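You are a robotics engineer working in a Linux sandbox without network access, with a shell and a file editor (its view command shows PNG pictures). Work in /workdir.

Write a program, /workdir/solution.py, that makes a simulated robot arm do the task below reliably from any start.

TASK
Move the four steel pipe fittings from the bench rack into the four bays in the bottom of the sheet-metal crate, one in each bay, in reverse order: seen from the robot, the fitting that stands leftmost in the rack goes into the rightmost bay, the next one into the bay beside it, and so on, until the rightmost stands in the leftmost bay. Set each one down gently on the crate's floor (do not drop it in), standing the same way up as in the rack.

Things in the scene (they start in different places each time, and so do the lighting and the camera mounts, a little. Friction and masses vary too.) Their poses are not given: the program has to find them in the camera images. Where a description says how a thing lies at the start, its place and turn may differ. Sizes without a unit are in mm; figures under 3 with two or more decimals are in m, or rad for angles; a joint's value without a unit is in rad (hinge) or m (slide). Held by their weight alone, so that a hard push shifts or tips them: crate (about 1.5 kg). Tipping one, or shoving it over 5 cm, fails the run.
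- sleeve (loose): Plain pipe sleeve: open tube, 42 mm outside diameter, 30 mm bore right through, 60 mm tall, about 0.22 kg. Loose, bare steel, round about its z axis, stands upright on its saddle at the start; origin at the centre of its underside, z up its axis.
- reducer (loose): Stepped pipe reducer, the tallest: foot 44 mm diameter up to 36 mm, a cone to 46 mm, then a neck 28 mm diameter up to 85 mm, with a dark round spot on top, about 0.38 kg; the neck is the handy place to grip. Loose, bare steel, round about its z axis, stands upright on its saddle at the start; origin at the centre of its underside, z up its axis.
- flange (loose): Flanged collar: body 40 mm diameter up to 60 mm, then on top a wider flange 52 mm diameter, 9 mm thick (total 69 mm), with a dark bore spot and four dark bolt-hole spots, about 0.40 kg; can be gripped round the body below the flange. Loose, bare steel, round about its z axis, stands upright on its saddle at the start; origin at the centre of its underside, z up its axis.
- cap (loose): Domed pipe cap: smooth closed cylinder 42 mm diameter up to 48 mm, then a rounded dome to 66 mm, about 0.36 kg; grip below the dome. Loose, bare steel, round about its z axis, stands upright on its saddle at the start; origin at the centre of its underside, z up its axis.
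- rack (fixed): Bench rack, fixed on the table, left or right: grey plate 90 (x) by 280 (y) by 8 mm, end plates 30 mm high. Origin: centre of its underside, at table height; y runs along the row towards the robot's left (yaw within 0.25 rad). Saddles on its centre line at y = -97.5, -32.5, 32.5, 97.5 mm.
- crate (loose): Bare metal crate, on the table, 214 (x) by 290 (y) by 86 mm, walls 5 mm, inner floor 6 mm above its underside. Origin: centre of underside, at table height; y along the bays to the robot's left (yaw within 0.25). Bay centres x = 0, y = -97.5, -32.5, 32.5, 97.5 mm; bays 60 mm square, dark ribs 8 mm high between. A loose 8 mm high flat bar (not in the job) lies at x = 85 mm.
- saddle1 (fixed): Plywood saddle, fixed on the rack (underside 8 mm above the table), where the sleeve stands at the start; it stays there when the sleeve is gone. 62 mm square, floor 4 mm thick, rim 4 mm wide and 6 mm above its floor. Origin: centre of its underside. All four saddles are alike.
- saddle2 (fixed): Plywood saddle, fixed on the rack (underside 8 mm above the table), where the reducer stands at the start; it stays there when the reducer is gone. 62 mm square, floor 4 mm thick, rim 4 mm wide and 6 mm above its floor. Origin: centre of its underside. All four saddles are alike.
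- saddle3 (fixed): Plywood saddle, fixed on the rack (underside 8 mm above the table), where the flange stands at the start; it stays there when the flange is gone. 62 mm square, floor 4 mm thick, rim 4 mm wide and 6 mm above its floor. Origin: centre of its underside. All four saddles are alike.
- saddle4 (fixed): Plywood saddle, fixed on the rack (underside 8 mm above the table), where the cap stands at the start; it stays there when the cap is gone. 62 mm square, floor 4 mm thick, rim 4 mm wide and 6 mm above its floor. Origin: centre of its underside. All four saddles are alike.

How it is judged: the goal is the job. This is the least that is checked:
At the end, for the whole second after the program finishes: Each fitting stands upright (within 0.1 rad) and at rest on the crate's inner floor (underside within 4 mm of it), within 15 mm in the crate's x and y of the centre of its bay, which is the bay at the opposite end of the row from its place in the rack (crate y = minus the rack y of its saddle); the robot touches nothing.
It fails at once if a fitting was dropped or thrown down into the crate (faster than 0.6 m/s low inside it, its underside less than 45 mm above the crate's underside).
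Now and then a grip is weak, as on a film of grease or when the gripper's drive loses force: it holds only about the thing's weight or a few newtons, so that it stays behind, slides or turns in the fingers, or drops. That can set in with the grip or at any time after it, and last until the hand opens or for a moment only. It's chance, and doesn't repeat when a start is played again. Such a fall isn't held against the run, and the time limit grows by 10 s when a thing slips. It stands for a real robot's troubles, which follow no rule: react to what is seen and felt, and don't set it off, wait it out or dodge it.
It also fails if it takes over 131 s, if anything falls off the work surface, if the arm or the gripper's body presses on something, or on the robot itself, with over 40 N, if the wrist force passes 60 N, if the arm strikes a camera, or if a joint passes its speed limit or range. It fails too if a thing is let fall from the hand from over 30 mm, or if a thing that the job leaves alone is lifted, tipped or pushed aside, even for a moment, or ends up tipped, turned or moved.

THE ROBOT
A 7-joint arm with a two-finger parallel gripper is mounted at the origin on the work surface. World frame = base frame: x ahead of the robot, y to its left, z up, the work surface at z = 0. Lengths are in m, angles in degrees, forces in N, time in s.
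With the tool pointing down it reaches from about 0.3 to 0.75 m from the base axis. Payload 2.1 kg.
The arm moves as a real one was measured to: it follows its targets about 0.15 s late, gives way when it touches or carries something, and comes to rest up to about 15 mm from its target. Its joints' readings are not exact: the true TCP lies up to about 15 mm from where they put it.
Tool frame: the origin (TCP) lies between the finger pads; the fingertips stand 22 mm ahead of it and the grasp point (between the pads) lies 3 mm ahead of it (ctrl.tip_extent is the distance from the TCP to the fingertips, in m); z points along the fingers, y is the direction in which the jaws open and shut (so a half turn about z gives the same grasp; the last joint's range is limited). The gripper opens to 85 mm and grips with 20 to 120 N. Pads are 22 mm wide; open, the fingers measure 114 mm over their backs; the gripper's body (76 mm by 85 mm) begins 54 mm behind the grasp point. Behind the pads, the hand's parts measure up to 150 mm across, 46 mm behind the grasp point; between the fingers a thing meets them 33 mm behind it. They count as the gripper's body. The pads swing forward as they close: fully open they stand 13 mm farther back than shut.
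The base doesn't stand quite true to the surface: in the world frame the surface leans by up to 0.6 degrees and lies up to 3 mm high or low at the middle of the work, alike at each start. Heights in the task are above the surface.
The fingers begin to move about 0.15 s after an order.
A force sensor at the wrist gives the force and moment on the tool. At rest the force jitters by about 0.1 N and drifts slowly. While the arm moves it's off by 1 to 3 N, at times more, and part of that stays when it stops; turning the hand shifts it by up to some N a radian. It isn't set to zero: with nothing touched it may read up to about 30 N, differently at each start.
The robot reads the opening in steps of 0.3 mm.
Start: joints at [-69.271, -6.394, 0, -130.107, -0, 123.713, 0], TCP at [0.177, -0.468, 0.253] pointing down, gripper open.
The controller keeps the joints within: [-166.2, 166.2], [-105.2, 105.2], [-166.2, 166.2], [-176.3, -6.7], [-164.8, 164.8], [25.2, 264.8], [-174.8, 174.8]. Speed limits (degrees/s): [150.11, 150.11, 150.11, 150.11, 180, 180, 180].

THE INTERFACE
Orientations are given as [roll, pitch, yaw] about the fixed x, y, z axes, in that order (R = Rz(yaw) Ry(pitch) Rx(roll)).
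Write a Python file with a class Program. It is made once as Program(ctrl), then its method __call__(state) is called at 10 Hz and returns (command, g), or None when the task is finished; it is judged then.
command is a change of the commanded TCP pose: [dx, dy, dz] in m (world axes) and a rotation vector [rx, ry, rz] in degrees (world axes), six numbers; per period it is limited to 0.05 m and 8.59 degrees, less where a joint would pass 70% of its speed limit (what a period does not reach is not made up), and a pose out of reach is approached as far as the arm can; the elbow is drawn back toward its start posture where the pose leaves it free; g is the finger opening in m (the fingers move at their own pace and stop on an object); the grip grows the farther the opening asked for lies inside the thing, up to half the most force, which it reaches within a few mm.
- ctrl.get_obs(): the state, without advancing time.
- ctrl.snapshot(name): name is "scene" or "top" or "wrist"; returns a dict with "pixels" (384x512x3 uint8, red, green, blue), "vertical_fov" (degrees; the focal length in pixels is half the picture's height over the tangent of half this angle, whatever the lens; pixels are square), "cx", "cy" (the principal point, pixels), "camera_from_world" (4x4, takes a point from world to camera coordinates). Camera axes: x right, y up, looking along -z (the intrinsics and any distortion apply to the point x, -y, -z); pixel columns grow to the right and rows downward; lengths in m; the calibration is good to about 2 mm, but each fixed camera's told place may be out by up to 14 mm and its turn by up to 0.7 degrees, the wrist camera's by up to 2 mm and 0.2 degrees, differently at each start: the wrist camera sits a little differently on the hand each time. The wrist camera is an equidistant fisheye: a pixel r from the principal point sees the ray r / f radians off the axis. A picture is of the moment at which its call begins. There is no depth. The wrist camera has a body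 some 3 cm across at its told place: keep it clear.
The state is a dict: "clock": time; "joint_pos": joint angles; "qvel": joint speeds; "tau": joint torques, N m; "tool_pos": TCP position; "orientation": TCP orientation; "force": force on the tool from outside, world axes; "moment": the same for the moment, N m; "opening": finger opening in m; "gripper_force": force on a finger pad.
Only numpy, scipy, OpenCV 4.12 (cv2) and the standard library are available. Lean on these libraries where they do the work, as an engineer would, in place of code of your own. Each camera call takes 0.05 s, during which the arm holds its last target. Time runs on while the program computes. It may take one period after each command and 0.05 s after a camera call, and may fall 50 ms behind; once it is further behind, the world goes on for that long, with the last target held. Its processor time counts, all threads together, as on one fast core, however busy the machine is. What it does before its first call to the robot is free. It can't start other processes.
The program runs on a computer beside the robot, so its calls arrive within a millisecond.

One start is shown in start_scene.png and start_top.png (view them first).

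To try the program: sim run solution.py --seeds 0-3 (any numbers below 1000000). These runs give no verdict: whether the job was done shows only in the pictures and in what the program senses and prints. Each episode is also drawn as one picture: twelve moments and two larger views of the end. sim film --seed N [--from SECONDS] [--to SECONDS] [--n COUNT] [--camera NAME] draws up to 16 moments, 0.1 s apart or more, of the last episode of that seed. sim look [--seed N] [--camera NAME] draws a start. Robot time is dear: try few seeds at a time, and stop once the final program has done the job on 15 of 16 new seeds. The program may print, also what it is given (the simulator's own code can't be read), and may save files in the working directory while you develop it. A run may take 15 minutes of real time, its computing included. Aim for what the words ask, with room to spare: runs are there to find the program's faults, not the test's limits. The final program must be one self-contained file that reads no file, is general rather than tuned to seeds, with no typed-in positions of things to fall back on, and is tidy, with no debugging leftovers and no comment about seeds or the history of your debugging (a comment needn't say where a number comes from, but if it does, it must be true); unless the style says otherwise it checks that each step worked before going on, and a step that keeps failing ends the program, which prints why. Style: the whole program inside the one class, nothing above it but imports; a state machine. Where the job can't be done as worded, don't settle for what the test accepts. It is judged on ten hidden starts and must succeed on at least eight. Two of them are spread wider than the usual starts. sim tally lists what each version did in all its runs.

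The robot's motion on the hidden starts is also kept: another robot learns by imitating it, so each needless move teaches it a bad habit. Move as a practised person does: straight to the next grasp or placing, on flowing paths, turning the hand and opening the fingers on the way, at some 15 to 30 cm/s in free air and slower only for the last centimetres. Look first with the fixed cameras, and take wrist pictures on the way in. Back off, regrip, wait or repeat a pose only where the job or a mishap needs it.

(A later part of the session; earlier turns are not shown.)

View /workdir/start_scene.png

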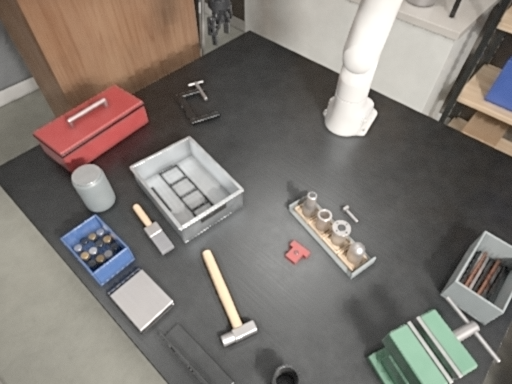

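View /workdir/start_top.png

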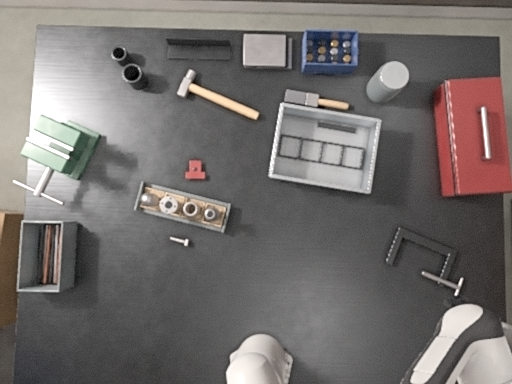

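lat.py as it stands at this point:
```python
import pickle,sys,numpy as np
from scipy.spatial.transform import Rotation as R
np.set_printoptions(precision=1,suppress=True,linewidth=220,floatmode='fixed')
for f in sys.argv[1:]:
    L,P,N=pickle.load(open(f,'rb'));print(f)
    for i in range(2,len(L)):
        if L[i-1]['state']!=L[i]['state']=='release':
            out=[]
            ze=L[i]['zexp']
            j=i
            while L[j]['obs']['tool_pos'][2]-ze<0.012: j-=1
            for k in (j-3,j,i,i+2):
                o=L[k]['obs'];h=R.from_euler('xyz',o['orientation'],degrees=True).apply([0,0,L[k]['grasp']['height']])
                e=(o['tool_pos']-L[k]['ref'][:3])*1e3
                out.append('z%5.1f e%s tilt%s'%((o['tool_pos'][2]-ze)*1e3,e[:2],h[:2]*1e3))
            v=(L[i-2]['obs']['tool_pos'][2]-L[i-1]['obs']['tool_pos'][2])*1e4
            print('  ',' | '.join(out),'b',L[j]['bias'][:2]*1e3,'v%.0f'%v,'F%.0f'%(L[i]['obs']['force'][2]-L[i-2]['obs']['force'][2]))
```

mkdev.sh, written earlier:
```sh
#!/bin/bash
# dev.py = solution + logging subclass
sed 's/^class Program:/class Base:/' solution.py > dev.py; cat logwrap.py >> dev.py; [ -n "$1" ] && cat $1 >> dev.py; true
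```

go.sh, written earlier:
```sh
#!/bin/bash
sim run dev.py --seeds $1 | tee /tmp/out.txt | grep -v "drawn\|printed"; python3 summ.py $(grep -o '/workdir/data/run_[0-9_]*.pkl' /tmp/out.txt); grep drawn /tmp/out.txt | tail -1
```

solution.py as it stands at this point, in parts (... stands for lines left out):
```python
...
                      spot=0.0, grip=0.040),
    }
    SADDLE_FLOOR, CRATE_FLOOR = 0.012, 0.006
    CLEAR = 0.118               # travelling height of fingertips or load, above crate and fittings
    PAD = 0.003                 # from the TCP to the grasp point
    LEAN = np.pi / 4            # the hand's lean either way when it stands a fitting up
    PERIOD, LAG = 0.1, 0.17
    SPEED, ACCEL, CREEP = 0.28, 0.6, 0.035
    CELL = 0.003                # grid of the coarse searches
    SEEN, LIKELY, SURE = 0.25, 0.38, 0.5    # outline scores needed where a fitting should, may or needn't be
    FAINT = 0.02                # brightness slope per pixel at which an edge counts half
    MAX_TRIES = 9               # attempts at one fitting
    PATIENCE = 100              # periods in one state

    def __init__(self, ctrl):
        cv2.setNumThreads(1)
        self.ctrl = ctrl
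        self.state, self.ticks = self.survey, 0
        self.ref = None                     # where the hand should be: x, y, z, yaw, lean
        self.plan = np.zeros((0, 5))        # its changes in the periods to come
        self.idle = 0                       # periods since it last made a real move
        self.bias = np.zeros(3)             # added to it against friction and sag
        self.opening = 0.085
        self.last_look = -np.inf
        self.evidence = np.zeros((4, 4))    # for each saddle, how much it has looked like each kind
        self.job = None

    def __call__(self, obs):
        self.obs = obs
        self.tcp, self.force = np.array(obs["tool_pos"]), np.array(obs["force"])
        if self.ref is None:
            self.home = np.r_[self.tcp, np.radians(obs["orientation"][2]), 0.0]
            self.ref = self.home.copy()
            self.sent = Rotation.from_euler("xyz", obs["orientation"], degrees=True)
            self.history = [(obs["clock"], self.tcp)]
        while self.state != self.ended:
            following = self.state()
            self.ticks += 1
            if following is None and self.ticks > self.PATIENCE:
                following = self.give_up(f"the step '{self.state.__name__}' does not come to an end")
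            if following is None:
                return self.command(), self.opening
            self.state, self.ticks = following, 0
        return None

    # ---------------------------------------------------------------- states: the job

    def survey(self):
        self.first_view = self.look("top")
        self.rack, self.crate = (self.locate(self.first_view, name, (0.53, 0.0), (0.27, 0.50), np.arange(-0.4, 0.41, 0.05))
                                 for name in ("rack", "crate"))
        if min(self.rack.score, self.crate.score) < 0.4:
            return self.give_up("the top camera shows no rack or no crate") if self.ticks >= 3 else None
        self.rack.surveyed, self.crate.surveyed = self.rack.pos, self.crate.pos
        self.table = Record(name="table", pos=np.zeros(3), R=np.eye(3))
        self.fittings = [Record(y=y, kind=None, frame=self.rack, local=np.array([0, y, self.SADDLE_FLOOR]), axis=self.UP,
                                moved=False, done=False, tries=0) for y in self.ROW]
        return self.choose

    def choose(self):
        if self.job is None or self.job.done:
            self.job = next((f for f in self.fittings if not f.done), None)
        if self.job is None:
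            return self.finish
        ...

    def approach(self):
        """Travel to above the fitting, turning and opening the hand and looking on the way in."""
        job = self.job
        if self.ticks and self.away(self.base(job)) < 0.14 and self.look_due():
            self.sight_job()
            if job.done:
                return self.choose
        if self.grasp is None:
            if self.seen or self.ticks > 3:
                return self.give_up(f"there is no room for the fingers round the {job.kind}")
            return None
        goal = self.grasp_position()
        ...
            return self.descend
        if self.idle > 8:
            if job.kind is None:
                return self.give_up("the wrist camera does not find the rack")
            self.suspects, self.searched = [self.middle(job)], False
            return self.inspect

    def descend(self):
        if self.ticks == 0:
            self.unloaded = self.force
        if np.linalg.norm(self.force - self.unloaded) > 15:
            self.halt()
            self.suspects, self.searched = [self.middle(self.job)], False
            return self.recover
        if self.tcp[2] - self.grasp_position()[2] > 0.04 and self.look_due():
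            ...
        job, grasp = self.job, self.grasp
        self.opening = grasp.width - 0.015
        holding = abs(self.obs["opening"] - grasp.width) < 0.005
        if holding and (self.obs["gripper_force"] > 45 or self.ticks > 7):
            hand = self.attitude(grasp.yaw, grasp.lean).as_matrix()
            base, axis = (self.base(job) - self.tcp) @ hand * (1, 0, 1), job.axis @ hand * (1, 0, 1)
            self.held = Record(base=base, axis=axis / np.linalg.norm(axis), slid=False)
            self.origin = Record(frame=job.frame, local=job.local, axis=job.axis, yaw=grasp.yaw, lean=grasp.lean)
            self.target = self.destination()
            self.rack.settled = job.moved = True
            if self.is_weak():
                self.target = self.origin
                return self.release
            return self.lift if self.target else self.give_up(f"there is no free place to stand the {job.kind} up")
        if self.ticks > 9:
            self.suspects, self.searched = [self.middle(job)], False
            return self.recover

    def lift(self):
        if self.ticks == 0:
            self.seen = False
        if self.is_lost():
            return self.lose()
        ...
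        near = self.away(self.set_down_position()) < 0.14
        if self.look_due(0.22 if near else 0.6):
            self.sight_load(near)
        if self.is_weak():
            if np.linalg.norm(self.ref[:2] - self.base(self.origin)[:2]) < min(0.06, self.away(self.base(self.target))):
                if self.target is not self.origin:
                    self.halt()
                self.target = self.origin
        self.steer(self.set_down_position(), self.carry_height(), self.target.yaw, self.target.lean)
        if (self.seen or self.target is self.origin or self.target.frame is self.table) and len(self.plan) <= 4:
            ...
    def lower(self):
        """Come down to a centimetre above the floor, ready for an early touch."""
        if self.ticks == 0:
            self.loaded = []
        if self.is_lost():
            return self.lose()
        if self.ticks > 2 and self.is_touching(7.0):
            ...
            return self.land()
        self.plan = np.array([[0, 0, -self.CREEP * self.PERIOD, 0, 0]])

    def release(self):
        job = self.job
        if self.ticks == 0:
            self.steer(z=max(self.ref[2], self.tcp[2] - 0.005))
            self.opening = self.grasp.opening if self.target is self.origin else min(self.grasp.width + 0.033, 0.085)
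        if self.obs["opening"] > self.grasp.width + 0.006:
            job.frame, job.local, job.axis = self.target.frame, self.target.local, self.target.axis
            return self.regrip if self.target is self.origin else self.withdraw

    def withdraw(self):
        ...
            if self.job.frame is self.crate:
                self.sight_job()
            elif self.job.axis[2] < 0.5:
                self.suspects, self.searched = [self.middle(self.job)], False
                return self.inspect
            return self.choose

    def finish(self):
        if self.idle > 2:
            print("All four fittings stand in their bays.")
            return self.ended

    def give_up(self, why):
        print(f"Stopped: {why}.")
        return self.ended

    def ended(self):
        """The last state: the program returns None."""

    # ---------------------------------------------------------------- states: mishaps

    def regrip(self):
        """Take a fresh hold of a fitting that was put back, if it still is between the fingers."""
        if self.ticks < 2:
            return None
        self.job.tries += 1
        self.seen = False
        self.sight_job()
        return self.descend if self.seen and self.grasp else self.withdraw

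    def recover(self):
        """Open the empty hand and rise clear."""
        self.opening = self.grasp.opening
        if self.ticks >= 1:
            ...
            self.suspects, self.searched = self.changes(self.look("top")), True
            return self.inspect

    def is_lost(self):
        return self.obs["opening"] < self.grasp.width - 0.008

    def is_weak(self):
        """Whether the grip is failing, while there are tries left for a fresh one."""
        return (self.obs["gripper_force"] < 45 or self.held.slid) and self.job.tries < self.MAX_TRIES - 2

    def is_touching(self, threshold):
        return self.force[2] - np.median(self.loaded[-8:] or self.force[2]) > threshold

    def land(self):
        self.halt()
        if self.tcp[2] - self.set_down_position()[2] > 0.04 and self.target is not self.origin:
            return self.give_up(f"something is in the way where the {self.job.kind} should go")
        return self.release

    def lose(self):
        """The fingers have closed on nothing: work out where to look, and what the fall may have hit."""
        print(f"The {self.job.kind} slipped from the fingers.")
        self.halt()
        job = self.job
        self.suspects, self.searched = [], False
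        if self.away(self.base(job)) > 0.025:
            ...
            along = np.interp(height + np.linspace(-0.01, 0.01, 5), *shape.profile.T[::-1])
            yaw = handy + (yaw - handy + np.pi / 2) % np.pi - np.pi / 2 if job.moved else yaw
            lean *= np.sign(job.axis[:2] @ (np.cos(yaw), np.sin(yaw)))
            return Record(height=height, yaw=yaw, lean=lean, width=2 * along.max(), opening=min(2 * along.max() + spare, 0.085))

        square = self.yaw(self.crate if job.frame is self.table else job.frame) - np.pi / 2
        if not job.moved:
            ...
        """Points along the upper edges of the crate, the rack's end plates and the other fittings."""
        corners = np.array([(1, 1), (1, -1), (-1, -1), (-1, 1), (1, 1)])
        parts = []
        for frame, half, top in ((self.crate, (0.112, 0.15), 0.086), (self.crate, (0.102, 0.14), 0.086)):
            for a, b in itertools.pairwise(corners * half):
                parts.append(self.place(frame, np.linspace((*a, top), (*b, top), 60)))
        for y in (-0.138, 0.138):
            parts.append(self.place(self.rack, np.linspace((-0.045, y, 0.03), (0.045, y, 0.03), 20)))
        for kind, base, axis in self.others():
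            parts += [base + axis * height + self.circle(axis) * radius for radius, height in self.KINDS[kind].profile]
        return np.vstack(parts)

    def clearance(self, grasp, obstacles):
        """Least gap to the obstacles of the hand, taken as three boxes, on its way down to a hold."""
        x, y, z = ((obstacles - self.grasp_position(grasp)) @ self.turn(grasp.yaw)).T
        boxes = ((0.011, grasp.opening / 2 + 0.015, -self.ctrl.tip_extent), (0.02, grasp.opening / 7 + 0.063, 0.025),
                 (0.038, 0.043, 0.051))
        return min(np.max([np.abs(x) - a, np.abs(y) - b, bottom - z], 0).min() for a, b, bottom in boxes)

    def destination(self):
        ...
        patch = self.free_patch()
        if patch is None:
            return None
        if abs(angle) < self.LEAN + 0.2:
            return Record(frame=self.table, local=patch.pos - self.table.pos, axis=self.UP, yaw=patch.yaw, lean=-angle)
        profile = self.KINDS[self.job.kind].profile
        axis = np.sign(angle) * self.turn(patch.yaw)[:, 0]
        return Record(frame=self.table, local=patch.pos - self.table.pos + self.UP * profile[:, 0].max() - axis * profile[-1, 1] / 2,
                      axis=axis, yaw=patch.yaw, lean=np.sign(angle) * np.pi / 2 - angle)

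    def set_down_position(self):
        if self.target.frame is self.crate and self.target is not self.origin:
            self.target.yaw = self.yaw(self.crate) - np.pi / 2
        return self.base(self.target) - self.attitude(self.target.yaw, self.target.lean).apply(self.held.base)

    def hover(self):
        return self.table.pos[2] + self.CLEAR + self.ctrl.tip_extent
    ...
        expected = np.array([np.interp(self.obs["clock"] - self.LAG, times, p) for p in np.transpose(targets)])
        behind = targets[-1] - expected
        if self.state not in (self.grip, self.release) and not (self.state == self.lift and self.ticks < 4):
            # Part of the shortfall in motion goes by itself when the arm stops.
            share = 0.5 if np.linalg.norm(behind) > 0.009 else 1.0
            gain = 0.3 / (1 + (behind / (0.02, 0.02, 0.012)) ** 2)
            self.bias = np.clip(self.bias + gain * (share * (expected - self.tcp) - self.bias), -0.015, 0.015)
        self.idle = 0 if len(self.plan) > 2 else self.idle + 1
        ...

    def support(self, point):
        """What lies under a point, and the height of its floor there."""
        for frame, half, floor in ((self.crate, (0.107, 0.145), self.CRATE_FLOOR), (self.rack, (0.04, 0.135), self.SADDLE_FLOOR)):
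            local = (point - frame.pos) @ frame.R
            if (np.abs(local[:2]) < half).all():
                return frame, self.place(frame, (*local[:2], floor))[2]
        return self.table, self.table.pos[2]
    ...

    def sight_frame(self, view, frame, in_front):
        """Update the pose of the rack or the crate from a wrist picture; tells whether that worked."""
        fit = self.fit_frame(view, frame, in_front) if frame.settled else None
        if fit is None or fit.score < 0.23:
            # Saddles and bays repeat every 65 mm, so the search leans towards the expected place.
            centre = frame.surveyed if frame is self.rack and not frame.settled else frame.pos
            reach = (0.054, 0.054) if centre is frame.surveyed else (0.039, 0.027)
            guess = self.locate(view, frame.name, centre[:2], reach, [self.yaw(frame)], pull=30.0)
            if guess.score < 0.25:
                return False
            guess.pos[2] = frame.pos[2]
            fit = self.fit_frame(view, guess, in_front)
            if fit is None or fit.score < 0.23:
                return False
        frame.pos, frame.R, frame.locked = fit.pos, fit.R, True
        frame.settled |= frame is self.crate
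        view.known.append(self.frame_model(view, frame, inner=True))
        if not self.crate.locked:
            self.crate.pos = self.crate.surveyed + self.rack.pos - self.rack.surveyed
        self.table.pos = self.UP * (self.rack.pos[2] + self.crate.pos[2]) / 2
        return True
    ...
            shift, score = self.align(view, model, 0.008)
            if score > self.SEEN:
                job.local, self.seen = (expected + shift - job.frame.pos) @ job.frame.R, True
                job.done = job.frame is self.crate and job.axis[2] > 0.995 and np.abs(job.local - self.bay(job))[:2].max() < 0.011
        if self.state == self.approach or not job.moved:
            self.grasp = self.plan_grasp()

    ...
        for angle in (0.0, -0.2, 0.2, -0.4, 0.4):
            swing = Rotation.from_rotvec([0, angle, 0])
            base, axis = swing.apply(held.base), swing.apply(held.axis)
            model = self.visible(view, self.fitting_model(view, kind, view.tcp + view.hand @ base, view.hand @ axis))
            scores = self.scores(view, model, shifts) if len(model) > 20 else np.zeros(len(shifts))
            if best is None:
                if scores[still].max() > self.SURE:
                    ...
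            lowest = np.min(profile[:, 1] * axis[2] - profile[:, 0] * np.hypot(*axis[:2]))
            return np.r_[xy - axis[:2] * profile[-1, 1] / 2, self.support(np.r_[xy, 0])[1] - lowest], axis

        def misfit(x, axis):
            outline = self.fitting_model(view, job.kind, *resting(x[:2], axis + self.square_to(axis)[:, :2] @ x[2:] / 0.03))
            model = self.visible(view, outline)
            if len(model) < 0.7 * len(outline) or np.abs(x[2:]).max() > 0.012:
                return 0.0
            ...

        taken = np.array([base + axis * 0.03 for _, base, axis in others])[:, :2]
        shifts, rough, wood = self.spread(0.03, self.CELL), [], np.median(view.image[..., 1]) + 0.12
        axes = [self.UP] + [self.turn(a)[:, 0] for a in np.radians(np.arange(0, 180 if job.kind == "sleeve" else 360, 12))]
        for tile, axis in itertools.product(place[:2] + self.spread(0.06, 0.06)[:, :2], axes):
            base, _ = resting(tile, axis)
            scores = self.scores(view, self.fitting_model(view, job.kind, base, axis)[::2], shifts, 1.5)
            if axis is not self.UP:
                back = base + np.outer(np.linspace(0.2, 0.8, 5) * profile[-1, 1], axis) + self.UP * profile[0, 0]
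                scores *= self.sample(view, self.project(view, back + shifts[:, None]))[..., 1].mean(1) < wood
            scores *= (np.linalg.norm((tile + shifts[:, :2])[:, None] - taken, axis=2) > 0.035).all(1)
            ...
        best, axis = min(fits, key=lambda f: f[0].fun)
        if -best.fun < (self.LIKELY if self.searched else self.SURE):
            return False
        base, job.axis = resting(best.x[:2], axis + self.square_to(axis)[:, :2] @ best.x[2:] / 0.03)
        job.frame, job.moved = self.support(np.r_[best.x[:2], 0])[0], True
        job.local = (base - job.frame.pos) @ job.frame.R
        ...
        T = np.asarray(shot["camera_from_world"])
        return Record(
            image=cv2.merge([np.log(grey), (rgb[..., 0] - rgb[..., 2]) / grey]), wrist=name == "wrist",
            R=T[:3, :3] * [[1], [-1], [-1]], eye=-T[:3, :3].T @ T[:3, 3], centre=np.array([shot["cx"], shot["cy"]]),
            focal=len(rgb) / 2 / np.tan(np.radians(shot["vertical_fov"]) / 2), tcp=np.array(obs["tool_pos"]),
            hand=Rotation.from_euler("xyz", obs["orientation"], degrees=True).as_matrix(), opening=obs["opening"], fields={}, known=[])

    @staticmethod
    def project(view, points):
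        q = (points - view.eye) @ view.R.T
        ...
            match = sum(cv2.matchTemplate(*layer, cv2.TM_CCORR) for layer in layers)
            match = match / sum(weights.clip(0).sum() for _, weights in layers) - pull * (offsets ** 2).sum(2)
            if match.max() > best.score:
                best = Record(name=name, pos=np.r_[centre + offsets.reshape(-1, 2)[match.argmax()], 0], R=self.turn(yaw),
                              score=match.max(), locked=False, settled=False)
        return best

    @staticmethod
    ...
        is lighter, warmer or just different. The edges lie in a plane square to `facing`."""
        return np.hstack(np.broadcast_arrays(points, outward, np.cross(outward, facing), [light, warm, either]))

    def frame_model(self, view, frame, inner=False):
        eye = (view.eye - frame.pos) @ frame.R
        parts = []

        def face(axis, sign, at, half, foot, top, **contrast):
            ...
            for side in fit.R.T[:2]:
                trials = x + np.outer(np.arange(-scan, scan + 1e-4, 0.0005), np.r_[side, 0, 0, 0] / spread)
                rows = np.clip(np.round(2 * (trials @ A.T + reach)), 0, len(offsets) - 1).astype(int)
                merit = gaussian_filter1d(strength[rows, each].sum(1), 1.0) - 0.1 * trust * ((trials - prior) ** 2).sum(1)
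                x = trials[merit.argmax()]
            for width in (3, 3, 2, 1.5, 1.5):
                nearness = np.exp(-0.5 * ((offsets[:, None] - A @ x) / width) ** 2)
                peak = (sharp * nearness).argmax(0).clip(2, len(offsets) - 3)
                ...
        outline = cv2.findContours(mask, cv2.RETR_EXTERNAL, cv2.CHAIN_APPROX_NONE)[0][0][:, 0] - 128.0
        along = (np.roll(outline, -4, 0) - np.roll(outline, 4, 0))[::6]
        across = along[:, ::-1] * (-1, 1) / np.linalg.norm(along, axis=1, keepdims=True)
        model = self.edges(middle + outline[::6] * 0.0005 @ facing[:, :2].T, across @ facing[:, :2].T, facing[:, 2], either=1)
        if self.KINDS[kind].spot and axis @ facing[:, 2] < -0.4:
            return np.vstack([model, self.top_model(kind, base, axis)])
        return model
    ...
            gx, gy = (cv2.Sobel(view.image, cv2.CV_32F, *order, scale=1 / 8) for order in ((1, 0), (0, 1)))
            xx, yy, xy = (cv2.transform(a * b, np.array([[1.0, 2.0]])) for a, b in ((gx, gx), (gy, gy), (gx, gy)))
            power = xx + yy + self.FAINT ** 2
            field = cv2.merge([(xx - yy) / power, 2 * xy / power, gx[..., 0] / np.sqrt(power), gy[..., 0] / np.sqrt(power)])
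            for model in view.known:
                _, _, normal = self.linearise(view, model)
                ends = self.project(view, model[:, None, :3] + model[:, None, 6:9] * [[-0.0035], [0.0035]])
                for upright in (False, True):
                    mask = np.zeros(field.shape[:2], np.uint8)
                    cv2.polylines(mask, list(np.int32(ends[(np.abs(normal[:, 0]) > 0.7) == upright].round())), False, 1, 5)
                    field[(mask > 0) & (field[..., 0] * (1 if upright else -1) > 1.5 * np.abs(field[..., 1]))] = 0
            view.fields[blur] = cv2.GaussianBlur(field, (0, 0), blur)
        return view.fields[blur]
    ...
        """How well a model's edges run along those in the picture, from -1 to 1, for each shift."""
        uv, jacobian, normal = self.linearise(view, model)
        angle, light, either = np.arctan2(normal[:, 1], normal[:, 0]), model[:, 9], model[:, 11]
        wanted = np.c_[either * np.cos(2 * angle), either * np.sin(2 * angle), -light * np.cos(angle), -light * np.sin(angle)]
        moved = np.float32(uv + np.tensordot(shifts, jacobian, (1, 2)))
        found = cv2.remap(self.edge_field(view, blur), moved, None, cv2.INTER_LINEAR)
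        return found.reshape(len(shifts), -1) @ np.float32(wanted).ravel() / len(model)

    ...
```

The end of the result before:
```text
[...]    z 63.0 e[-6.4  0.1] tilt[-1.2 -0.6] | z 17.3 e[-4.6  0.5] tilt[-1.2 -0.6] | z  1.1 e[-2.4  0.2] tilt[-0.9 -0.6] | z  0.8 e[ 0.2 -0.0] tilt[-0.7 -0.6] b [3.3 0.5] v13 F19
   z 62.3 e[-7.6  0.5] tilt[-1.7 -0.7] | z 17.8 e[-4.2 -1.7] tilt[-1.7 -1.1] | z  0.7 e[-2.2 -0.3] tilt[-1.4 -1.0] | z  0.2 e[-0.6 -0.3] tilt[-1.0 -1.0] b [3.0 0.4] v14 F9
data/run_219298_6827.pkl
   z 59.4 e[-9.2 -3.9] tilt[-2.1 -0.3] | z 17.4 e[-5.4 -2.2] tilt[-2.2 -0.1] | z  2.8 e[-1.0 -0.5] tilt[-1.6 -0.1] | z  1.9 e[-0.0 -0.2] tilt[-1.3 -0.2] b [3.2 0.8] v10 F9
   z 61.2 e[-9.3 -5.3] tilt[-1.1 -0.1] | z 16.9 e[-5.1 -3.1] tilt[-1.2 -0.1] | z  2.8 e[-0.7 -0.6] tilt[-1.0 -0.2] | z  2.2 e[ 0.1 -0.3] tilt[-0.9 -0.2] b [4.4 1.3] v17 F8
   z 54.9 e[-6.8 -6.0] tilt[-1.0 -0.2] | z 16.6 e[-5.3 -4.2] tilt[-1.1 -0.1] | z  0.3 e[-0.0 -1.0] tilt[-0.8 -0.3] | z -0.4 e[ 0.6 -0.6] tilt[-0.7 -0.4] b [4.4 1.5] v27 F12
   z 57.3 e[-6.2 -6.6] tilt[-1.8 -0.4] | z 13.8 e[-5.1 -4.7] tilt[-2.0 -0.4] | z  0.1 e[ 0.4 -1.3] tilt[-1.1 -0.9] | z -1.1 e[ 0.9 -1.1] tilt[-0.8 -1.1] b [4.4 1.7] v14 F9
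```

```bash
cd /workdir && cp solution.py old2.py && cat > /tmp/ed.py <<'E'
s=open('solution.py').read()
def rep(a,b,n=1):
    global s
    assert s.count(a)==n,(a,s.count(a))
    s=s.replace(a,b)

rep('''    CLEAR = 0.118               # travelling height of fingertips or load, above crate and fittings
    PAD = 0.003                 # from the TCP to the grasp point
    LEAN = np.pi / 4            # the hand's lean either way when it stands a fitting up
    PERIOD, LAG = 0.1, 0.17
    SPEED, ACCEL, CREEP = 0.28, 0.6, 0.035
    CELL = 0.003                # grid of the coarse searches
    SEEN, LIKELY, SURE = 0.25, 0.38, 0.5    # outline scores needed where a fitting should, may or needn't be
''','''    CLEAR = 0.118               # travelling height of fingertips or load, above crate and fittings
    PAD = 0.003                 # from the TCP to the grasp point
    LEAN = np.pi / 4            # the hand's lean either way when it stands a fitting up
    FIRM = 45                   # pad force of a sound grip
    PERIOD, LAG = 0.1, 0.17
    SPEED, ACCEL, CREEP = 0.28, 0.6, 0.035
    CELL = 0.003                # grid of the coarse searches
    FITS = 0.23                 # edge score that confirms the rack or the crate
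    SEEN = 0.25                 # outline score that confirms a fitting where it is expected,
    LIKELY = 0.38               # where there is other evidence of it,
    SURE = 0.5                  # and anywhere else
''')
rep('''        self.state, self.ticks = self.survey, 0
        self.ref = None                     # where the hand should be: x, y, z, yaw, lean
        self.plan = np.zeros((0, 5))        # its changes in the periods to come
        self.idle = 0                       # periods since it last made a real move
        self.bias = np.zeros(3)             # added to it against friction and sag
        self.opening = 0.085
        self.last_look = -np.inf
        self.evidence = np.zeros((4, 4))    # for each saddle, how much it has looked like each kind
        self.job = None

    def __call__(self, obs):
        self.obs = obs
        self.tcp, self.force = np.array(obs["tool_pos"]), np.array(obs["force"])
        if self.ref is None:
            self.home = np.r_[self.tcp, np.radians(obs["orientation"][2]), 0.0]
            self.ref = self.home.copy()
            self.sent = Rotation.from_euler("xyz", obs["orientation"], degrees=True)
            self.history = [(obs["clock"], self.tcp)]
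''','''        self.state, self.ticks = self.survey, 0

        self.ref = None                     # where the hand should be: x, y, z, yaw, lean
        self.plan = np.zeros((0, 5))        # its changes in the periods to come
        self.idle = 0                       # periods since it last made a real move
        self.bias = np.zeros(3)             # added to it against friction and sag
        self.opening = 0.085

        self.rack = self.crate = None       # frames: pos, R, whether sighted from the wrist, whether certain
        self.table = Record(name="table", pos=np.zeros(3), R=np.eye(3))
        self.fittings = []                  # each with its base (local) in the frame it rests on, and its axis
        self.evidence = np.zeros((4, 4))    # for each saddle, how much it has looked like each kind
        self.last_look = -np.inf

        self.job = None                     # the fitting being moved
        self.grasp = None                   # the hold on it
        self.held = None                    # its base and axis in the tool frame
        self.origin = self.target = None    # where it was taken from, and where it goes
        self.seen = False                   # whether the wrist camera has confirmed the goal of this move
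        self.bumped = False                 # whether this set-down has met a rib
        self.suspects = []                  # places to look for a lost fitting
        self.searched = False               # whether the top camera has been asked for them

    def __call__(self, obs):
        self.obs = obs
        self.tcp, self.force = np.array(obs["tool_pos"]), np.array(obs["force"])
        self.hand = Rotation.from_euler("xyz", obs["orientation"], degrees=True)
        if self.ref is None:
            self.home = np.r_[self.tcp, np.radians(obs["orientation"][2]), 0.0]
            self.ref, self.sent, self.history = self.home.copy(), self.hand, [(obs["clock"], self.tcp)]
''')
rep('''    def survey(self):
        self.first_view = self.look("top")
        self.rack, self.crate = (self.locate(self.first_view, name, (0.53, 0.0), (0.27, 0.50), np.arange(-0.4, 0.41, 0.05))
                                 for name in ("rack", "crate"))
''','''    def survey(self):
        """Search the top camera's picture of the arm's reach for the rack and the crate."""
        self.first_view, yaws = self.look("top"), np.arange(-0.4, 0.41, 0.05)
        self.rack, self.crate = (self.locate(self.first_view, name, (0.53, 0.0), (0.27, 0.50), yaws)
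                                 for name in ("rack", "crate"))
''')
rep('''        self.table = Record(name="table", pos=np.zeros(3), R=np.eye(3))
        self.fittings = [Record(y=y, kind=None, frame=self.rack, local=np.array([0, y, self.SADDLE_FLOOR]), axis=self.UP,
                                moved=False, done=False, tries=0) for y in self.ROW]
''','''        self.fittings = [Record(y=y, kind=None, frame=self.rack, local=np.array([0, y, self.SADDLE_FLOOR]),
                                axis=self.UP, moved=False, done=False, tries=0) for y in self.ROW]
''')
rep('''    def choose(self):
''','''    def choose(self):
        """Stay with a fitting until it is seen in its bay, then take the next."""
''')
rep('''                return self.give_up("the wrist camera does not find the rack")
            self.suspects, self.searched = [self.middle(job)], False
            return self.inspect

    def descend(self):
''','''                return self.give_up("the wrist camera does not find the rack")
            self.suspect(self.middle(job))
            return self.inspect

    def descend(self):
        """Come down round the fitting, still correcting by sight, and stop at a knock."""
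''')
rep('''            self.suspects, self.searched = [self.middle(self.job)], False
''','''            self.suspect(self.middle(self.job))
''',1) if False else None
s=s.replace('self.suspects, self.searched = [self.middle(self.job)], False','self.suspect(self.middle(self.job))')
s=s.replace('self.suspects, self.searched = [self.middle(job)], False','self.suspect(self.middle(job))')
rep('''(self.obs["gripper_force"] > 45 or self.ticks > 7):
            hand = self.attitude(grasp.yaw, grasp.lean).as_matrix()
''','''(self.obs["gripper_force"] > self.FIRM or self.ticks > 7):
            hand = self.hand.as_matrix()
''')
rep('self.rack.settled = job.moved = True','self.rack.certain = job.moved = True')
rep('''    def lift(self):
''','''    def lift(self):
        """Raise the load; if the grip fails, put it back for a fresh one."""
''')
rep('''        if self.is_weak():
            if np.linalg.norm(self.ref[:2] - self.base(self.origin)[:2]) < min(0.06, self.away(self.base(self.target))):
                if self.target is not self.origin:
                    self.halt()
                self.target = self.origin
''','''        if self.is_weak() and self.target is not self.origin:
            travelled = np.linalg.norm(self.ref[:2] - self.base(self.origin)[:2])
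            if travelled < min(0.06, self.away(self.base(self.target))):
                self.halt()
                self.target = self.origin
''')
rep('''            self.loaded = []
''','''            self.loaded, self.bumped = [], False
''')
rep('''    def release(self):
''','''    def release(self):
        """Stop pressing and open the fingers."""
''')
rep('''    def finish(self):
''','''    def finish(self):
        """Let the hand come to rest."""
''')
rep('''    def give_up(self, why):
        print(f"Stopped: {why}.")
        return self.ended

''','')
rep('''    # ---------------------------------------------------------------- states: mishaps

''','''    # ---------------------------------------------------------------- states: mishaps

    def recentre(self):
        """The load has met a rib: ease it off and let the arm settle over the bay."""
        if self.is_lost():
            return self.lose()
        if self.ticks == 0:
            self.steer(z=self.tcp[2] + 0.004)
        self.steer(self.set_down_position())
        if self.ticks > 5:
            return self.touch

''')
rep('''    def is_lost(self):
''','''    # ---------------------------------------------------------------- tests and transitions

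    def is_lost(self):
''')
rep('''(self.obs["gripper_force"] < 45 or self.held.slid)''','''(self.obs["gripper_force"] < self.FIRM or self.held.slid)''')
rep('''    def land(self):
        self.halt()
        if self.tcp[2] - self.set_down_position()[2] > 0.04 and self.target is not self.origin:
            return self.give_up(f"something is in the way where the {self.job.kind} should go")
        return self.release
''','''    def land(self):
        """The load has met something: let go, unless that is well above the floor."""
        self.halt()
        early = 0.0 if self.target is self.origin else self.tcp[2] - self.set_down_position()[2]
        if early > 0.04:
            return self.give_up(f"something is in the way where the {self.job.kind} should go")
        if early > 0.0065 and self.target.frame is self.crate and not self.bumped:
            self.bumped = True
            return self.recentre
        return self.release
''')
rep('''        job = self.job
        self.suspects, self.searched = [], False
        if self.away(self.base(job)) > 0.025:
            self.suspects = [self.tcp * (1, 1, 0)]
            for other in self.fittings:
                other.done &= self.away(self.base(other)) > 0.09
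        return self.recover
''','''        if self.away(self.base(self.job)) < 0.025:
            self.suspect()
        else:
            self.suspect(self.tcp * (1, 1, 0))
            for other in self.fittings:
                other.done &= self.away(self.base(other)) > 0.09
        return self.recover

    def suspect(self, *places):
        self.suspects, self.searched = list(places), False

    def give_up(self, why):
        print(f"Stopped: {why}.")
        return self.ended
''')
rep('''            return Record(height=height, yaw=yaw, lean=lean, width=2 * along.max(), opening=min(2 * along.max() + spare, 0.085))
''','''            width = 2 * along.max()
            return Record(height=height, yaw=yaw, lean=lean, width=width, opening=min(width + spare, 0.085))
''')
rep('''        for frame, half, top in ((self.crate, (0.112, 0.15), 0.086), (self.crate, (0.102, 0.14), 0.086)):
            for a, b in itertools.pairwise(corners * half):
                parts.append(self.place(frame, np.linspace((*a, top), (*b, top), 60)))
''','''        for half in ((0.112, 0.15), (0.102, 0.14)):
            for a, b in itertools.pairwise(corners * half):
                parts.append(self.place(self.crate, np.linspace((*a, 0.086), (*b, 0.086), 60)))
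''')
rep('''            parts += [base + axis * height + self.circle(axis) * radius for radius, height in self.KINDS[kind].profile]
''','''            parts += [base + axis * height + self.circle(axis) * radius for radius, height in self.KINDS[kind].profile]
''')
rep('''        boxes = ((0.011, grasp.opening / 2 + 0.015, -self.ctrl.tip_extent), (0.02, grasp.opening / 7 + 0.063, 0.025),
                 (0.038, 0.043, 0.051))
''','''        boxes = ((0.011, grasp.opening / 2 + 0.015, -self.ctrl.tip_extent),     # fingers
                 (0.020, grasp.opening / 7 + 0.063, 0.025),                     # knuckles
                 (0.038, 0.043, 0.051))                                         # body
''')
rep('''        if abs(angle) < self.LEAN + 0.2:
            return Record(frame=self.table, local=patch.pos - self.table.pos, axis=self.UP, yaw=patch.yaw, lean=-angle)
        profile = self.KINDS[self.job.kind].profile
        axis = np.sign(angle) * self.turn(patch.yaw)[:, 0]
        return Record(frame=self.table, local=patch.pos - self.table.pos + self.UP * profile[:, 0].max() - axis * profile[-1, 1] / 2,
                      axis=axis, yaw=patch.yaw, lean=np.sign(angle) * np.pi / 2 - angle)

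    def set_down_position(self):
        if self.target.frame is self.crate and self.target is not self.origin:
            self.target.yaw = self.yaw(self.crate) - np.pi / 2
        return self.base(self.target) - self.attitude(self.target.yaw, self.target.lean).apply(self.held.base)
''','''        local = patch.pos - self.table.pos
        if abs(angle) < self.LEAN + 0.2:
            return Record(frame=self.table, local=local, axis=self.UP, yaw=patch.yaw, lean=-angle)
        profile = self.KINDS[self.job.kind].profile
        axis = np.sign(angle) * self.turn(patch.yaw)[:, 0]
        return Record(frame=self.table, local=local + self.UP * profile[:, 0].max() - axis * profile[-1, 1] / 2,
                      axis=axis, yaw=patch.yaw, lean=np.sign(angle) * np.pi / 2 - angle)

    def set_down_position(self):
        """TCP position that puts the load on its target, for the hand as it will be or, on the way down, as it is."""
        hand = self.attitude(self.target.yaw, self.target.lean) if self.state == self.carry else self.hand
        return self.base(self.target) - hand.apply(self.held.base)
''')
rep('''            # Part of the shortfall in motion goes by itself when the arm stops.
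            share = 0.5 if np.linalg.norm(behind) > 0.009 else 1.0
''','''            # Part of the shortfall in motion, above all along the path, goes by itself when the arm stops.
            share = 1.0 - 0.2 * (np.linalg.norm(behind) > 0.009) - 0.3 * (np.abs(behind) > 0.009)
''')
rep('''        for frame, half, floor in ((self.crate, (0.107, 0.145), self.CRATE_FLOOR), (self.rack, (0.04, 0.135), self.SADDLE_FLOOR)):
''','''        for frame, half, floor in ((self.crate, (0.107, 0.145), self.CRATE_FLOOR),
                                   (self.rack, (0.040, 0.135), self.SADDLE_FLOOR)):
''')
rep('''        fit = self.fit_frame(view, frame, in_front) if frame.settled else None
        if fit is None or fit.score < 0.23:
            # Saddles and bays repeat every 65 mm, so the search leans towards the expected place.
            centre = frame.surveyed if frame is self.rack and not frame.settled else frame.pos
            reach = (0.054, 0.054) if centre is frame.surveyed else (0.039, 0.027)
''','''        fit = self.fit_frame(view, frame, in_front) if frame.certain else None
        if fit is None or fit.score < self.FITS:
            # Saddles and bays repeat every 65 mm, so the search leans towards the expected place.
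            if frame is self.rack and not frame.certain:
                centre, reach = frame.surveyed, (0.054, 0.054)
            else:
                centre, reach = frame.pos, (0.039, 0.027)
''')
rep('''            if fit is None or fit.score < 0.23:
''','''            if fit is None or fit.score < self.FITS:
''')
rep('''        if not self.crate.locked:
''','''        if not self.crate.locked:       # the top camera's error is much the same for both
''')
s=s.replace('.locked','.sighted').replace('locked=False','sighted=False').replace('.settled','.certain').replace('settled=False','certain=False')
rep('''                job.done = job.frame is self.crate and job.axis[2] > 0.995 and np.abs(job.local - self.bay(job))[:2].max() < 0.011
''','''                centred = np.abs(job.local - self.bay(job))[:2].max() < 0.011
                job.done = job.frame is self.crate and job.axis[2] > 0.995 and centred
''')
rep('''            model = self.visible(view, self.fitting_model(view, kind, view.tcp + view.hand @ base, view.hand @ axis))
''','''            outline = self.fitting_model(view, kind, view.tcp + view.hand @ base, view.hand @ axis)
            model = self.visible(view, outline)
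''')
rep('''        def misfit(x, axis):
            outline = self.fitting_model(view, job.kind, *resting(x[:2], axis + self.square_to(axis)[:, :2] @ x[2:] / 0.03))
''','''        def pose(x, axis):
            return resting(x[:2], axis + self.square_to(axis)[:, :2] @ x[2:] / 0.03)

        def misfit(x, axis):
            outline = self.fitting_model(view, job.kind, *pose(x, axis))
''')
rep('''resting(best.x[:2], axis + self.square_to(axis)[:, :2] @ best.x[2:] / 0.03)''','''pose(best.x, axis)''')
rep('''        axes = [self.UP] + [self.turn(a)[:, 0] for a in np.radians(np.arange(0, 180 if job.kind == "sleeve" else 360, 12))]
''','''        headings = np.radians(np.arange(0, 180 if job.kind == "sleeve" else 360, 12))
        axes = [self.UP] + [self.turn(heading)[:, 0] for heading in headings]
''')
rep('''            if axis is not self.UP:
                back''','''            if axis is not self.UP:     # wooden tool handles have much the same outline
                back''')
rep('''            R=T[:3, :3] * [[1], [-1], [-1]], eye=-T[:3, :3].T @ T[:3, 3], centre=np.array([shot["cx"], shot["cy"]]),
            focal=len(rgb) / 2 / np.tan(np.radians(shot["vertical_fov"]) / 2), tcp=np.array(obs["tool_pos"]),
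            hand=Rotation.from_euler("xyz", obs["orientation"], degrees=True).as_matrix(), opening=obs["opening"], fields={}, known=[])
''','''            R=T[:3, :3] * [[1], [-1], [-1]], eye=-T[:3, :3].T @ T[:3, 3], centre=np.array([shot["cx"], shot["cy"]]),
            focal=len(rgb) / 2 / np.tan(np.radians(shot["vertical_fov"]) / 2), tcp=np.array(obs["tool_pos"]),
            hand=Rotation.from_euler("xyz", obs["orientation"], degrees=True).as_matrix(), opening=obs["opening"],
            fields={}, known=[])
''')
rep('''                best = Record(name=name, pos=np.r_[centre + offsets.reshape(-1, 2)[match.argmax()], 0], R=self.turn(yaw),
                              score=match.max(), sighted=False, certain=False)
''','''                best = Record(name=name, pos=np.r_[centre + offsets.reshape(-1, 2)[match.argmax()], 0],
                              R=self.turn(yaw), score=match.max(), sighted=False, certain=False)
''')
rep('''    def frame_model(self, view, frame, inner=False):
''','''    def frame_model(self, view, frame, inner=False):
        """The clear edges of the rack or the crate and, if asked for, the fainter inner ones too."""
''')
rep('''                merit = gaussian_filter1d(strength[rows, each].sum(1), 1.0) - 0.1 * trust * ((trials - prior) ** 2).sum(1)
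                x = trials[merit.argmax()]
''','''                merit = gaussian_filter1d(strength[rows, each].sum(1), 1.0)
                x = trials[np.argmax(merit - 0.1 * trust * ((trials - prior) ** 2).sum(1))]
''')
rep('''        model = self.edges(middle + outline[::6] * 0.0005 @ facing[:, :2].T, across @ facing[:, :2].T, facing[:, 2], either=1)
''','''        plane = facing[:, :2].T
        model = self.edges(middle + outline[::6] * 0.0005 @ plane, across @ plane, facing[:, 2], either=1)
''')
rep('''            field = cv2.merge([(xx - yy) / power, 2 * xy / power, gx[..., 0] / np.sqrt(power), gy[..., 0] / np.sqrt(power)])
''','''            size = np.sqrt(power)
            field = cv2.merge([(xx - yy) / power, 2 * xy / power, gx[..., 0] / size, gy[..., 0] / size])
''')
rep('''                    cv2.polylines(mask, list(np.int32(ends[(np.abs(normal[:, 0]) > 0.7) == upright].round())), False, 1, 5)
''','''                    lines = ends[(np.abs(normal[:, 0]) > 0.7) == upright]
                    cv2.polylines(mask, list(np.int32(lines.round())), False, 1, 5)
''')
rep('''        wanted = np.c_[either * np.cos(2 * angle), either * np.sin(2 * angle), -light * np.cos(angle), -light * np.sin(angle)]
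''','''        wanted = np.c_[either * np.cos(2 * angle), either * np.sin(2 * angle),
                       -light * np.cos(angle), -light * np.sin(angle)]
''')
open('solution.py','w').write(s)
E
python3 /tmp/ed.py && awk 'length>120{print FILENAME":"FNR": "length": "$0}' solution.py; python3 -m pyflakes solution.py 2>&1 | head; ./mkdev.sh && ./go.sh 11,17,18 && python3 lat.py $(grep -o '/workdir/data/run_[0-9_]*.pkl' /tmp/out.txt)
```

```text
seed 11: ran (34.62 s, 0.12 s of it while the program computed)
  peaks (forces smoothed over 0.04 s; joint_speed as a share of its limit): {'wrist_N': 13.14, 'joint_speed': 0.3}
    All four fittings stand in their bays.
    log /workdir/data/run_219772_5943.pkl
seed 17: ran (35.72 s, 0.07 s of it while the program computed)
  peaks (forces smoothed over 0.04 s; joint_speed as a share of its limit): {'wrist_N': 8.56, 'joint_speed': 0.26}
    All four fittings stand in their bays.
    log /workdir/data/run_219690_3997.pkl
seed 18: ran (35.6 s)
  peaks (forces smoothed over 0.04 s; joint_speed as a share of its limit): {'wrist_N': 9.51, 'joint_speed': 0.35}
    All four fittings stand in their bays.
    log /workdir/data/run_219771_6853.pkl
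3 run
/workdir/data/run_219772_5943.pkl 33.3 s
   appro@0.0 desce@2.2 grip@3.1 lift@3.5 carry@4.0 lower@5.2 touch@6.1 recen@6.3 touch@6.9 relea@7.4 withd@7.7 appro@8.1 desce@9.4 grip@10.6 lift@11.1 carry@11.6 lower@13.1 touch@14.1 relea@14.7 withd@15.0 appro@15.5 desce@17.2 grip@18.4 lift@18.8 carry@19.3 lower@21.3 touch@22.3 relea@22.9 withd@23.2 appro@23.8 desce@25.9 grip@27.0 lift@27.4 carry@27.9 lower@30.4 touch@31.4 relea@32.0 withd@32.3 finis@32.9 ended@33.3
   grip [ 1.6 -2.7 -0.9] [ 2.6 -0.2  0.3] [ 2.3 -0.5 -0.4] [ 2.0 -0.2 -0.8]  set [ 1.0  0.4 11.1] [-0.3  0.2  3.3] [ 0.1 -0.4  1.3] [ 0.9 -0.9  1.1]
   DONE reducer [ 1.8 -2.4 -0. ] DONE flange [ 4.2 -1.  -0. ] DONE sleeve [ 5.  -1.5 -0. ] DONE cap [3.7 5.7 0. ]
   min align [(0.29, 'cap', 'crate'), (0.4, 'cap', 'rack'), (0.43, 'cap', 'rack')] min fit [0.33, 0.36, 0.38] max cpu 208
/workdir/data/run_219690_3997.pkl 34.4 s
   grip [ 1.5 -1.6 -1.0] [ 2.5 -0.1  0.4] [ 0.4  0.7 -1.7] [ 2.5 -0.3 -0.0]  set [ 1.2 -0.8  4.1] [ 0.8 -0.5  3.2] [ 1.2 -0.9  1.7] [ 1.1 -1.8  1.2]
   DONE cap [ 3.3 -0.9 -0. ] DONE flange [ 2.5 -1.8 -0. ] DONE reducer [ 3.6 -5.3 -0.1] DONE sleeve [ 3.8 -3.6 -0. ]
   min align [(0.13, 'sleeve', 'rack'), (0.39, 'cap', 'crate'), (0.4, 'cap', 'rack')] min fit [0.42, 0.42, 0.44] max cpu 209
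/workdir/data/run_219771_6853.pkl 34.3 s
   grip [ 3.0  2.5 -2.6] [ 2.8  0.6 -0.9] [2.5 0.2 0.1] [1.3 0.1 2.0]  set [0.1 1.8 3.0] [0.1 1.2 2.0] [-0.1  0.3  0.8] [-0.8 -0.1  1.4]
   DONE flange [ 2.3 -0.5 -0. ] DONE cap [2.4 1.5 0. ] DONE sleeve [ 3.  -0.2 -0. ] DONE reducer [ 1.6 -1.1 -0. ]
   min align [(0.39, 'cap', 'rack'), (0.48, 'cap', 'crate'), (0.48, 'flange', 'rack')] min fit [0.38, 0.42, 0.42] max cpu 182
seed 18 drawn, picture: /workdir/pics/film_43_18.png
/workdir/data/run_219772_5943.pkl
   z 12.0 e[0.9 0.3] tilt[-1.4  0.1] | z 12.0 e[1.1 0.2] tilt[-1.4  0.1] | z 11.1 e[1.0 0.4] tilt[-1.4  0.1] | z  8.0 e[0.3 0.9] tilt[-1.5  0.0] b [4.6 0.5] v4 F8
   z 65.6 e[-7.8 -3.5] tilt[-1.8 -0.4] | z 18.4 e[-3.8 -0.9] tilt[-1.9 -0.1] | z  3.3 e[-0.3  0.2] tilt[-1.5 -0.1] | z  2.7 e[1.1 0.3] tilt[-1.2 -0.1] b [5.9 1.3] v15 F8
   z 40.6 e[-5.2 -4.8] tilt[-1.0 -0.1] | z 12.1 e[-2.4 -1.6] tilt[-1.0 -0.1] | z  1.3 e[ 0.1 -0.4] tilt[-0.9 -0.1] | z  0.9 e[1.5 0.1] tilt[-0.8 -0.1] b [7.4 2.3] v22 F15
   z 55.2 e[-3.2 -5.1] tilt[-1.2 -0.2] | z 17.0 e[-1.9 -3.2] tilt[-1.3 -0.2] | z  1.1 e[ 0.9 -0.9] tilt[-1.1 -0.3] | z  0.6 e[ 2.2 -0.1] tilt[-0.8 -0.4] b [7.8 2.8] v12 F15
/workdir/data/run_219690_3997.pkl
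   z 61.5 e[-9.4 -3.8] tilt[-1.0  0.1] | z 17.4 e[-3.9 -1.8] tilt[-1.1  0.2] | z  4.1 e[ 1.2 -0.8] tilt[-0.8 -0.1] | z  3.4 e[ 2.0 -0.8] tilt[-0.7 -0.3] b [7.4 0.8] v5 F7
   z 59.7 e[-9.6 -4.4] tilt[-1.7  0.1] | z 15.1 e[-4.3 -3.1] tilt[-1.8  0.1] | z  3.2 e[ 0.8 -0.5] tilt[-1.4 -0.2] | z  2.6 e[ 1.3 -0.3] tilt[-1.3 -0.4] b [7.8 1.5] v6 F6
   z 54.4 e[-7.8 -6.4] tilt[-2.0 -0.1] | z 15.9 e[-3.3 -3.5] tilt[-2.1 -0.0] | z  1.7 e[ 1.2 -0.9] tilt[-1.5 -0.6] | z  0.9 e[ 1.6 -0.7] tilt[-1.2 -0.9] b [7.5 1.9] v13 F8
   z 58.6 e[-5.6 -8.3] tilt[-1.0 -0.1] | z 15.0 e[-3.8 -3.5] tilt[-1.1 -0.1] | z  1.2 e[ 1.1 -1.8] tilt[-0.7 -0.5] | z  0.7 e[ 2.0 -1.1] tilt[-0.5 -0.6] b [7.4 2.3] v10 F14
/workdir/data/run_219771_6853.pkl
   z 54.5 e[-2.6  4.9] tilt[-1.9 -0.8] | z 15.2 e[-1.4  1.7] tilt[-1.9 -0.9] | z  3.0 e[0.1 1.8] tilt[-1.5 -0.6] | z  2.5 e[0.4 1.4] tilt[-1.3 -0.5] b [6.7 0.3] v5 F6
   z 59.0 e[-3.2  0.6] tilt[-1.2 -0.7] | z 14.2 e[-1.6  2.1] tilt[-1.3 -0.7] | z  2.0 e[0.1 1.2] tilt[-1.0 -0.5] | z  1.7 e[1.0 0.9] tilt[-0.8 -0.4] b [7.0 0.3] v5 F18
   z 60.9 e[-5.6 -0.9] tilt[-0.9 -0.7] | z 17.9 e[-2.8  0.8] tilt[-0.9 -0.7] | z  0.8 e[-0.1  0.3] tilt[-0.8 -0.6] | z  0.4 e[ 0.8 -0.1] tilt[-0.7 -0.5] b [6.9 0.6] v20 F13
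   z 61.0 e[-6.7 -1.0] tilt[-2.0 -1.5] | z 17.0 e[-2.6 -0.0] tilt[-2.0 -1.6] | z  1.4 e[-0.8 -0.1] tilt[-1.7 -1.4] | z  1.1 e[ 0.0 -0.1] tilt[-1.5 -1.4] b [5.1 1.6] v15 F5
```

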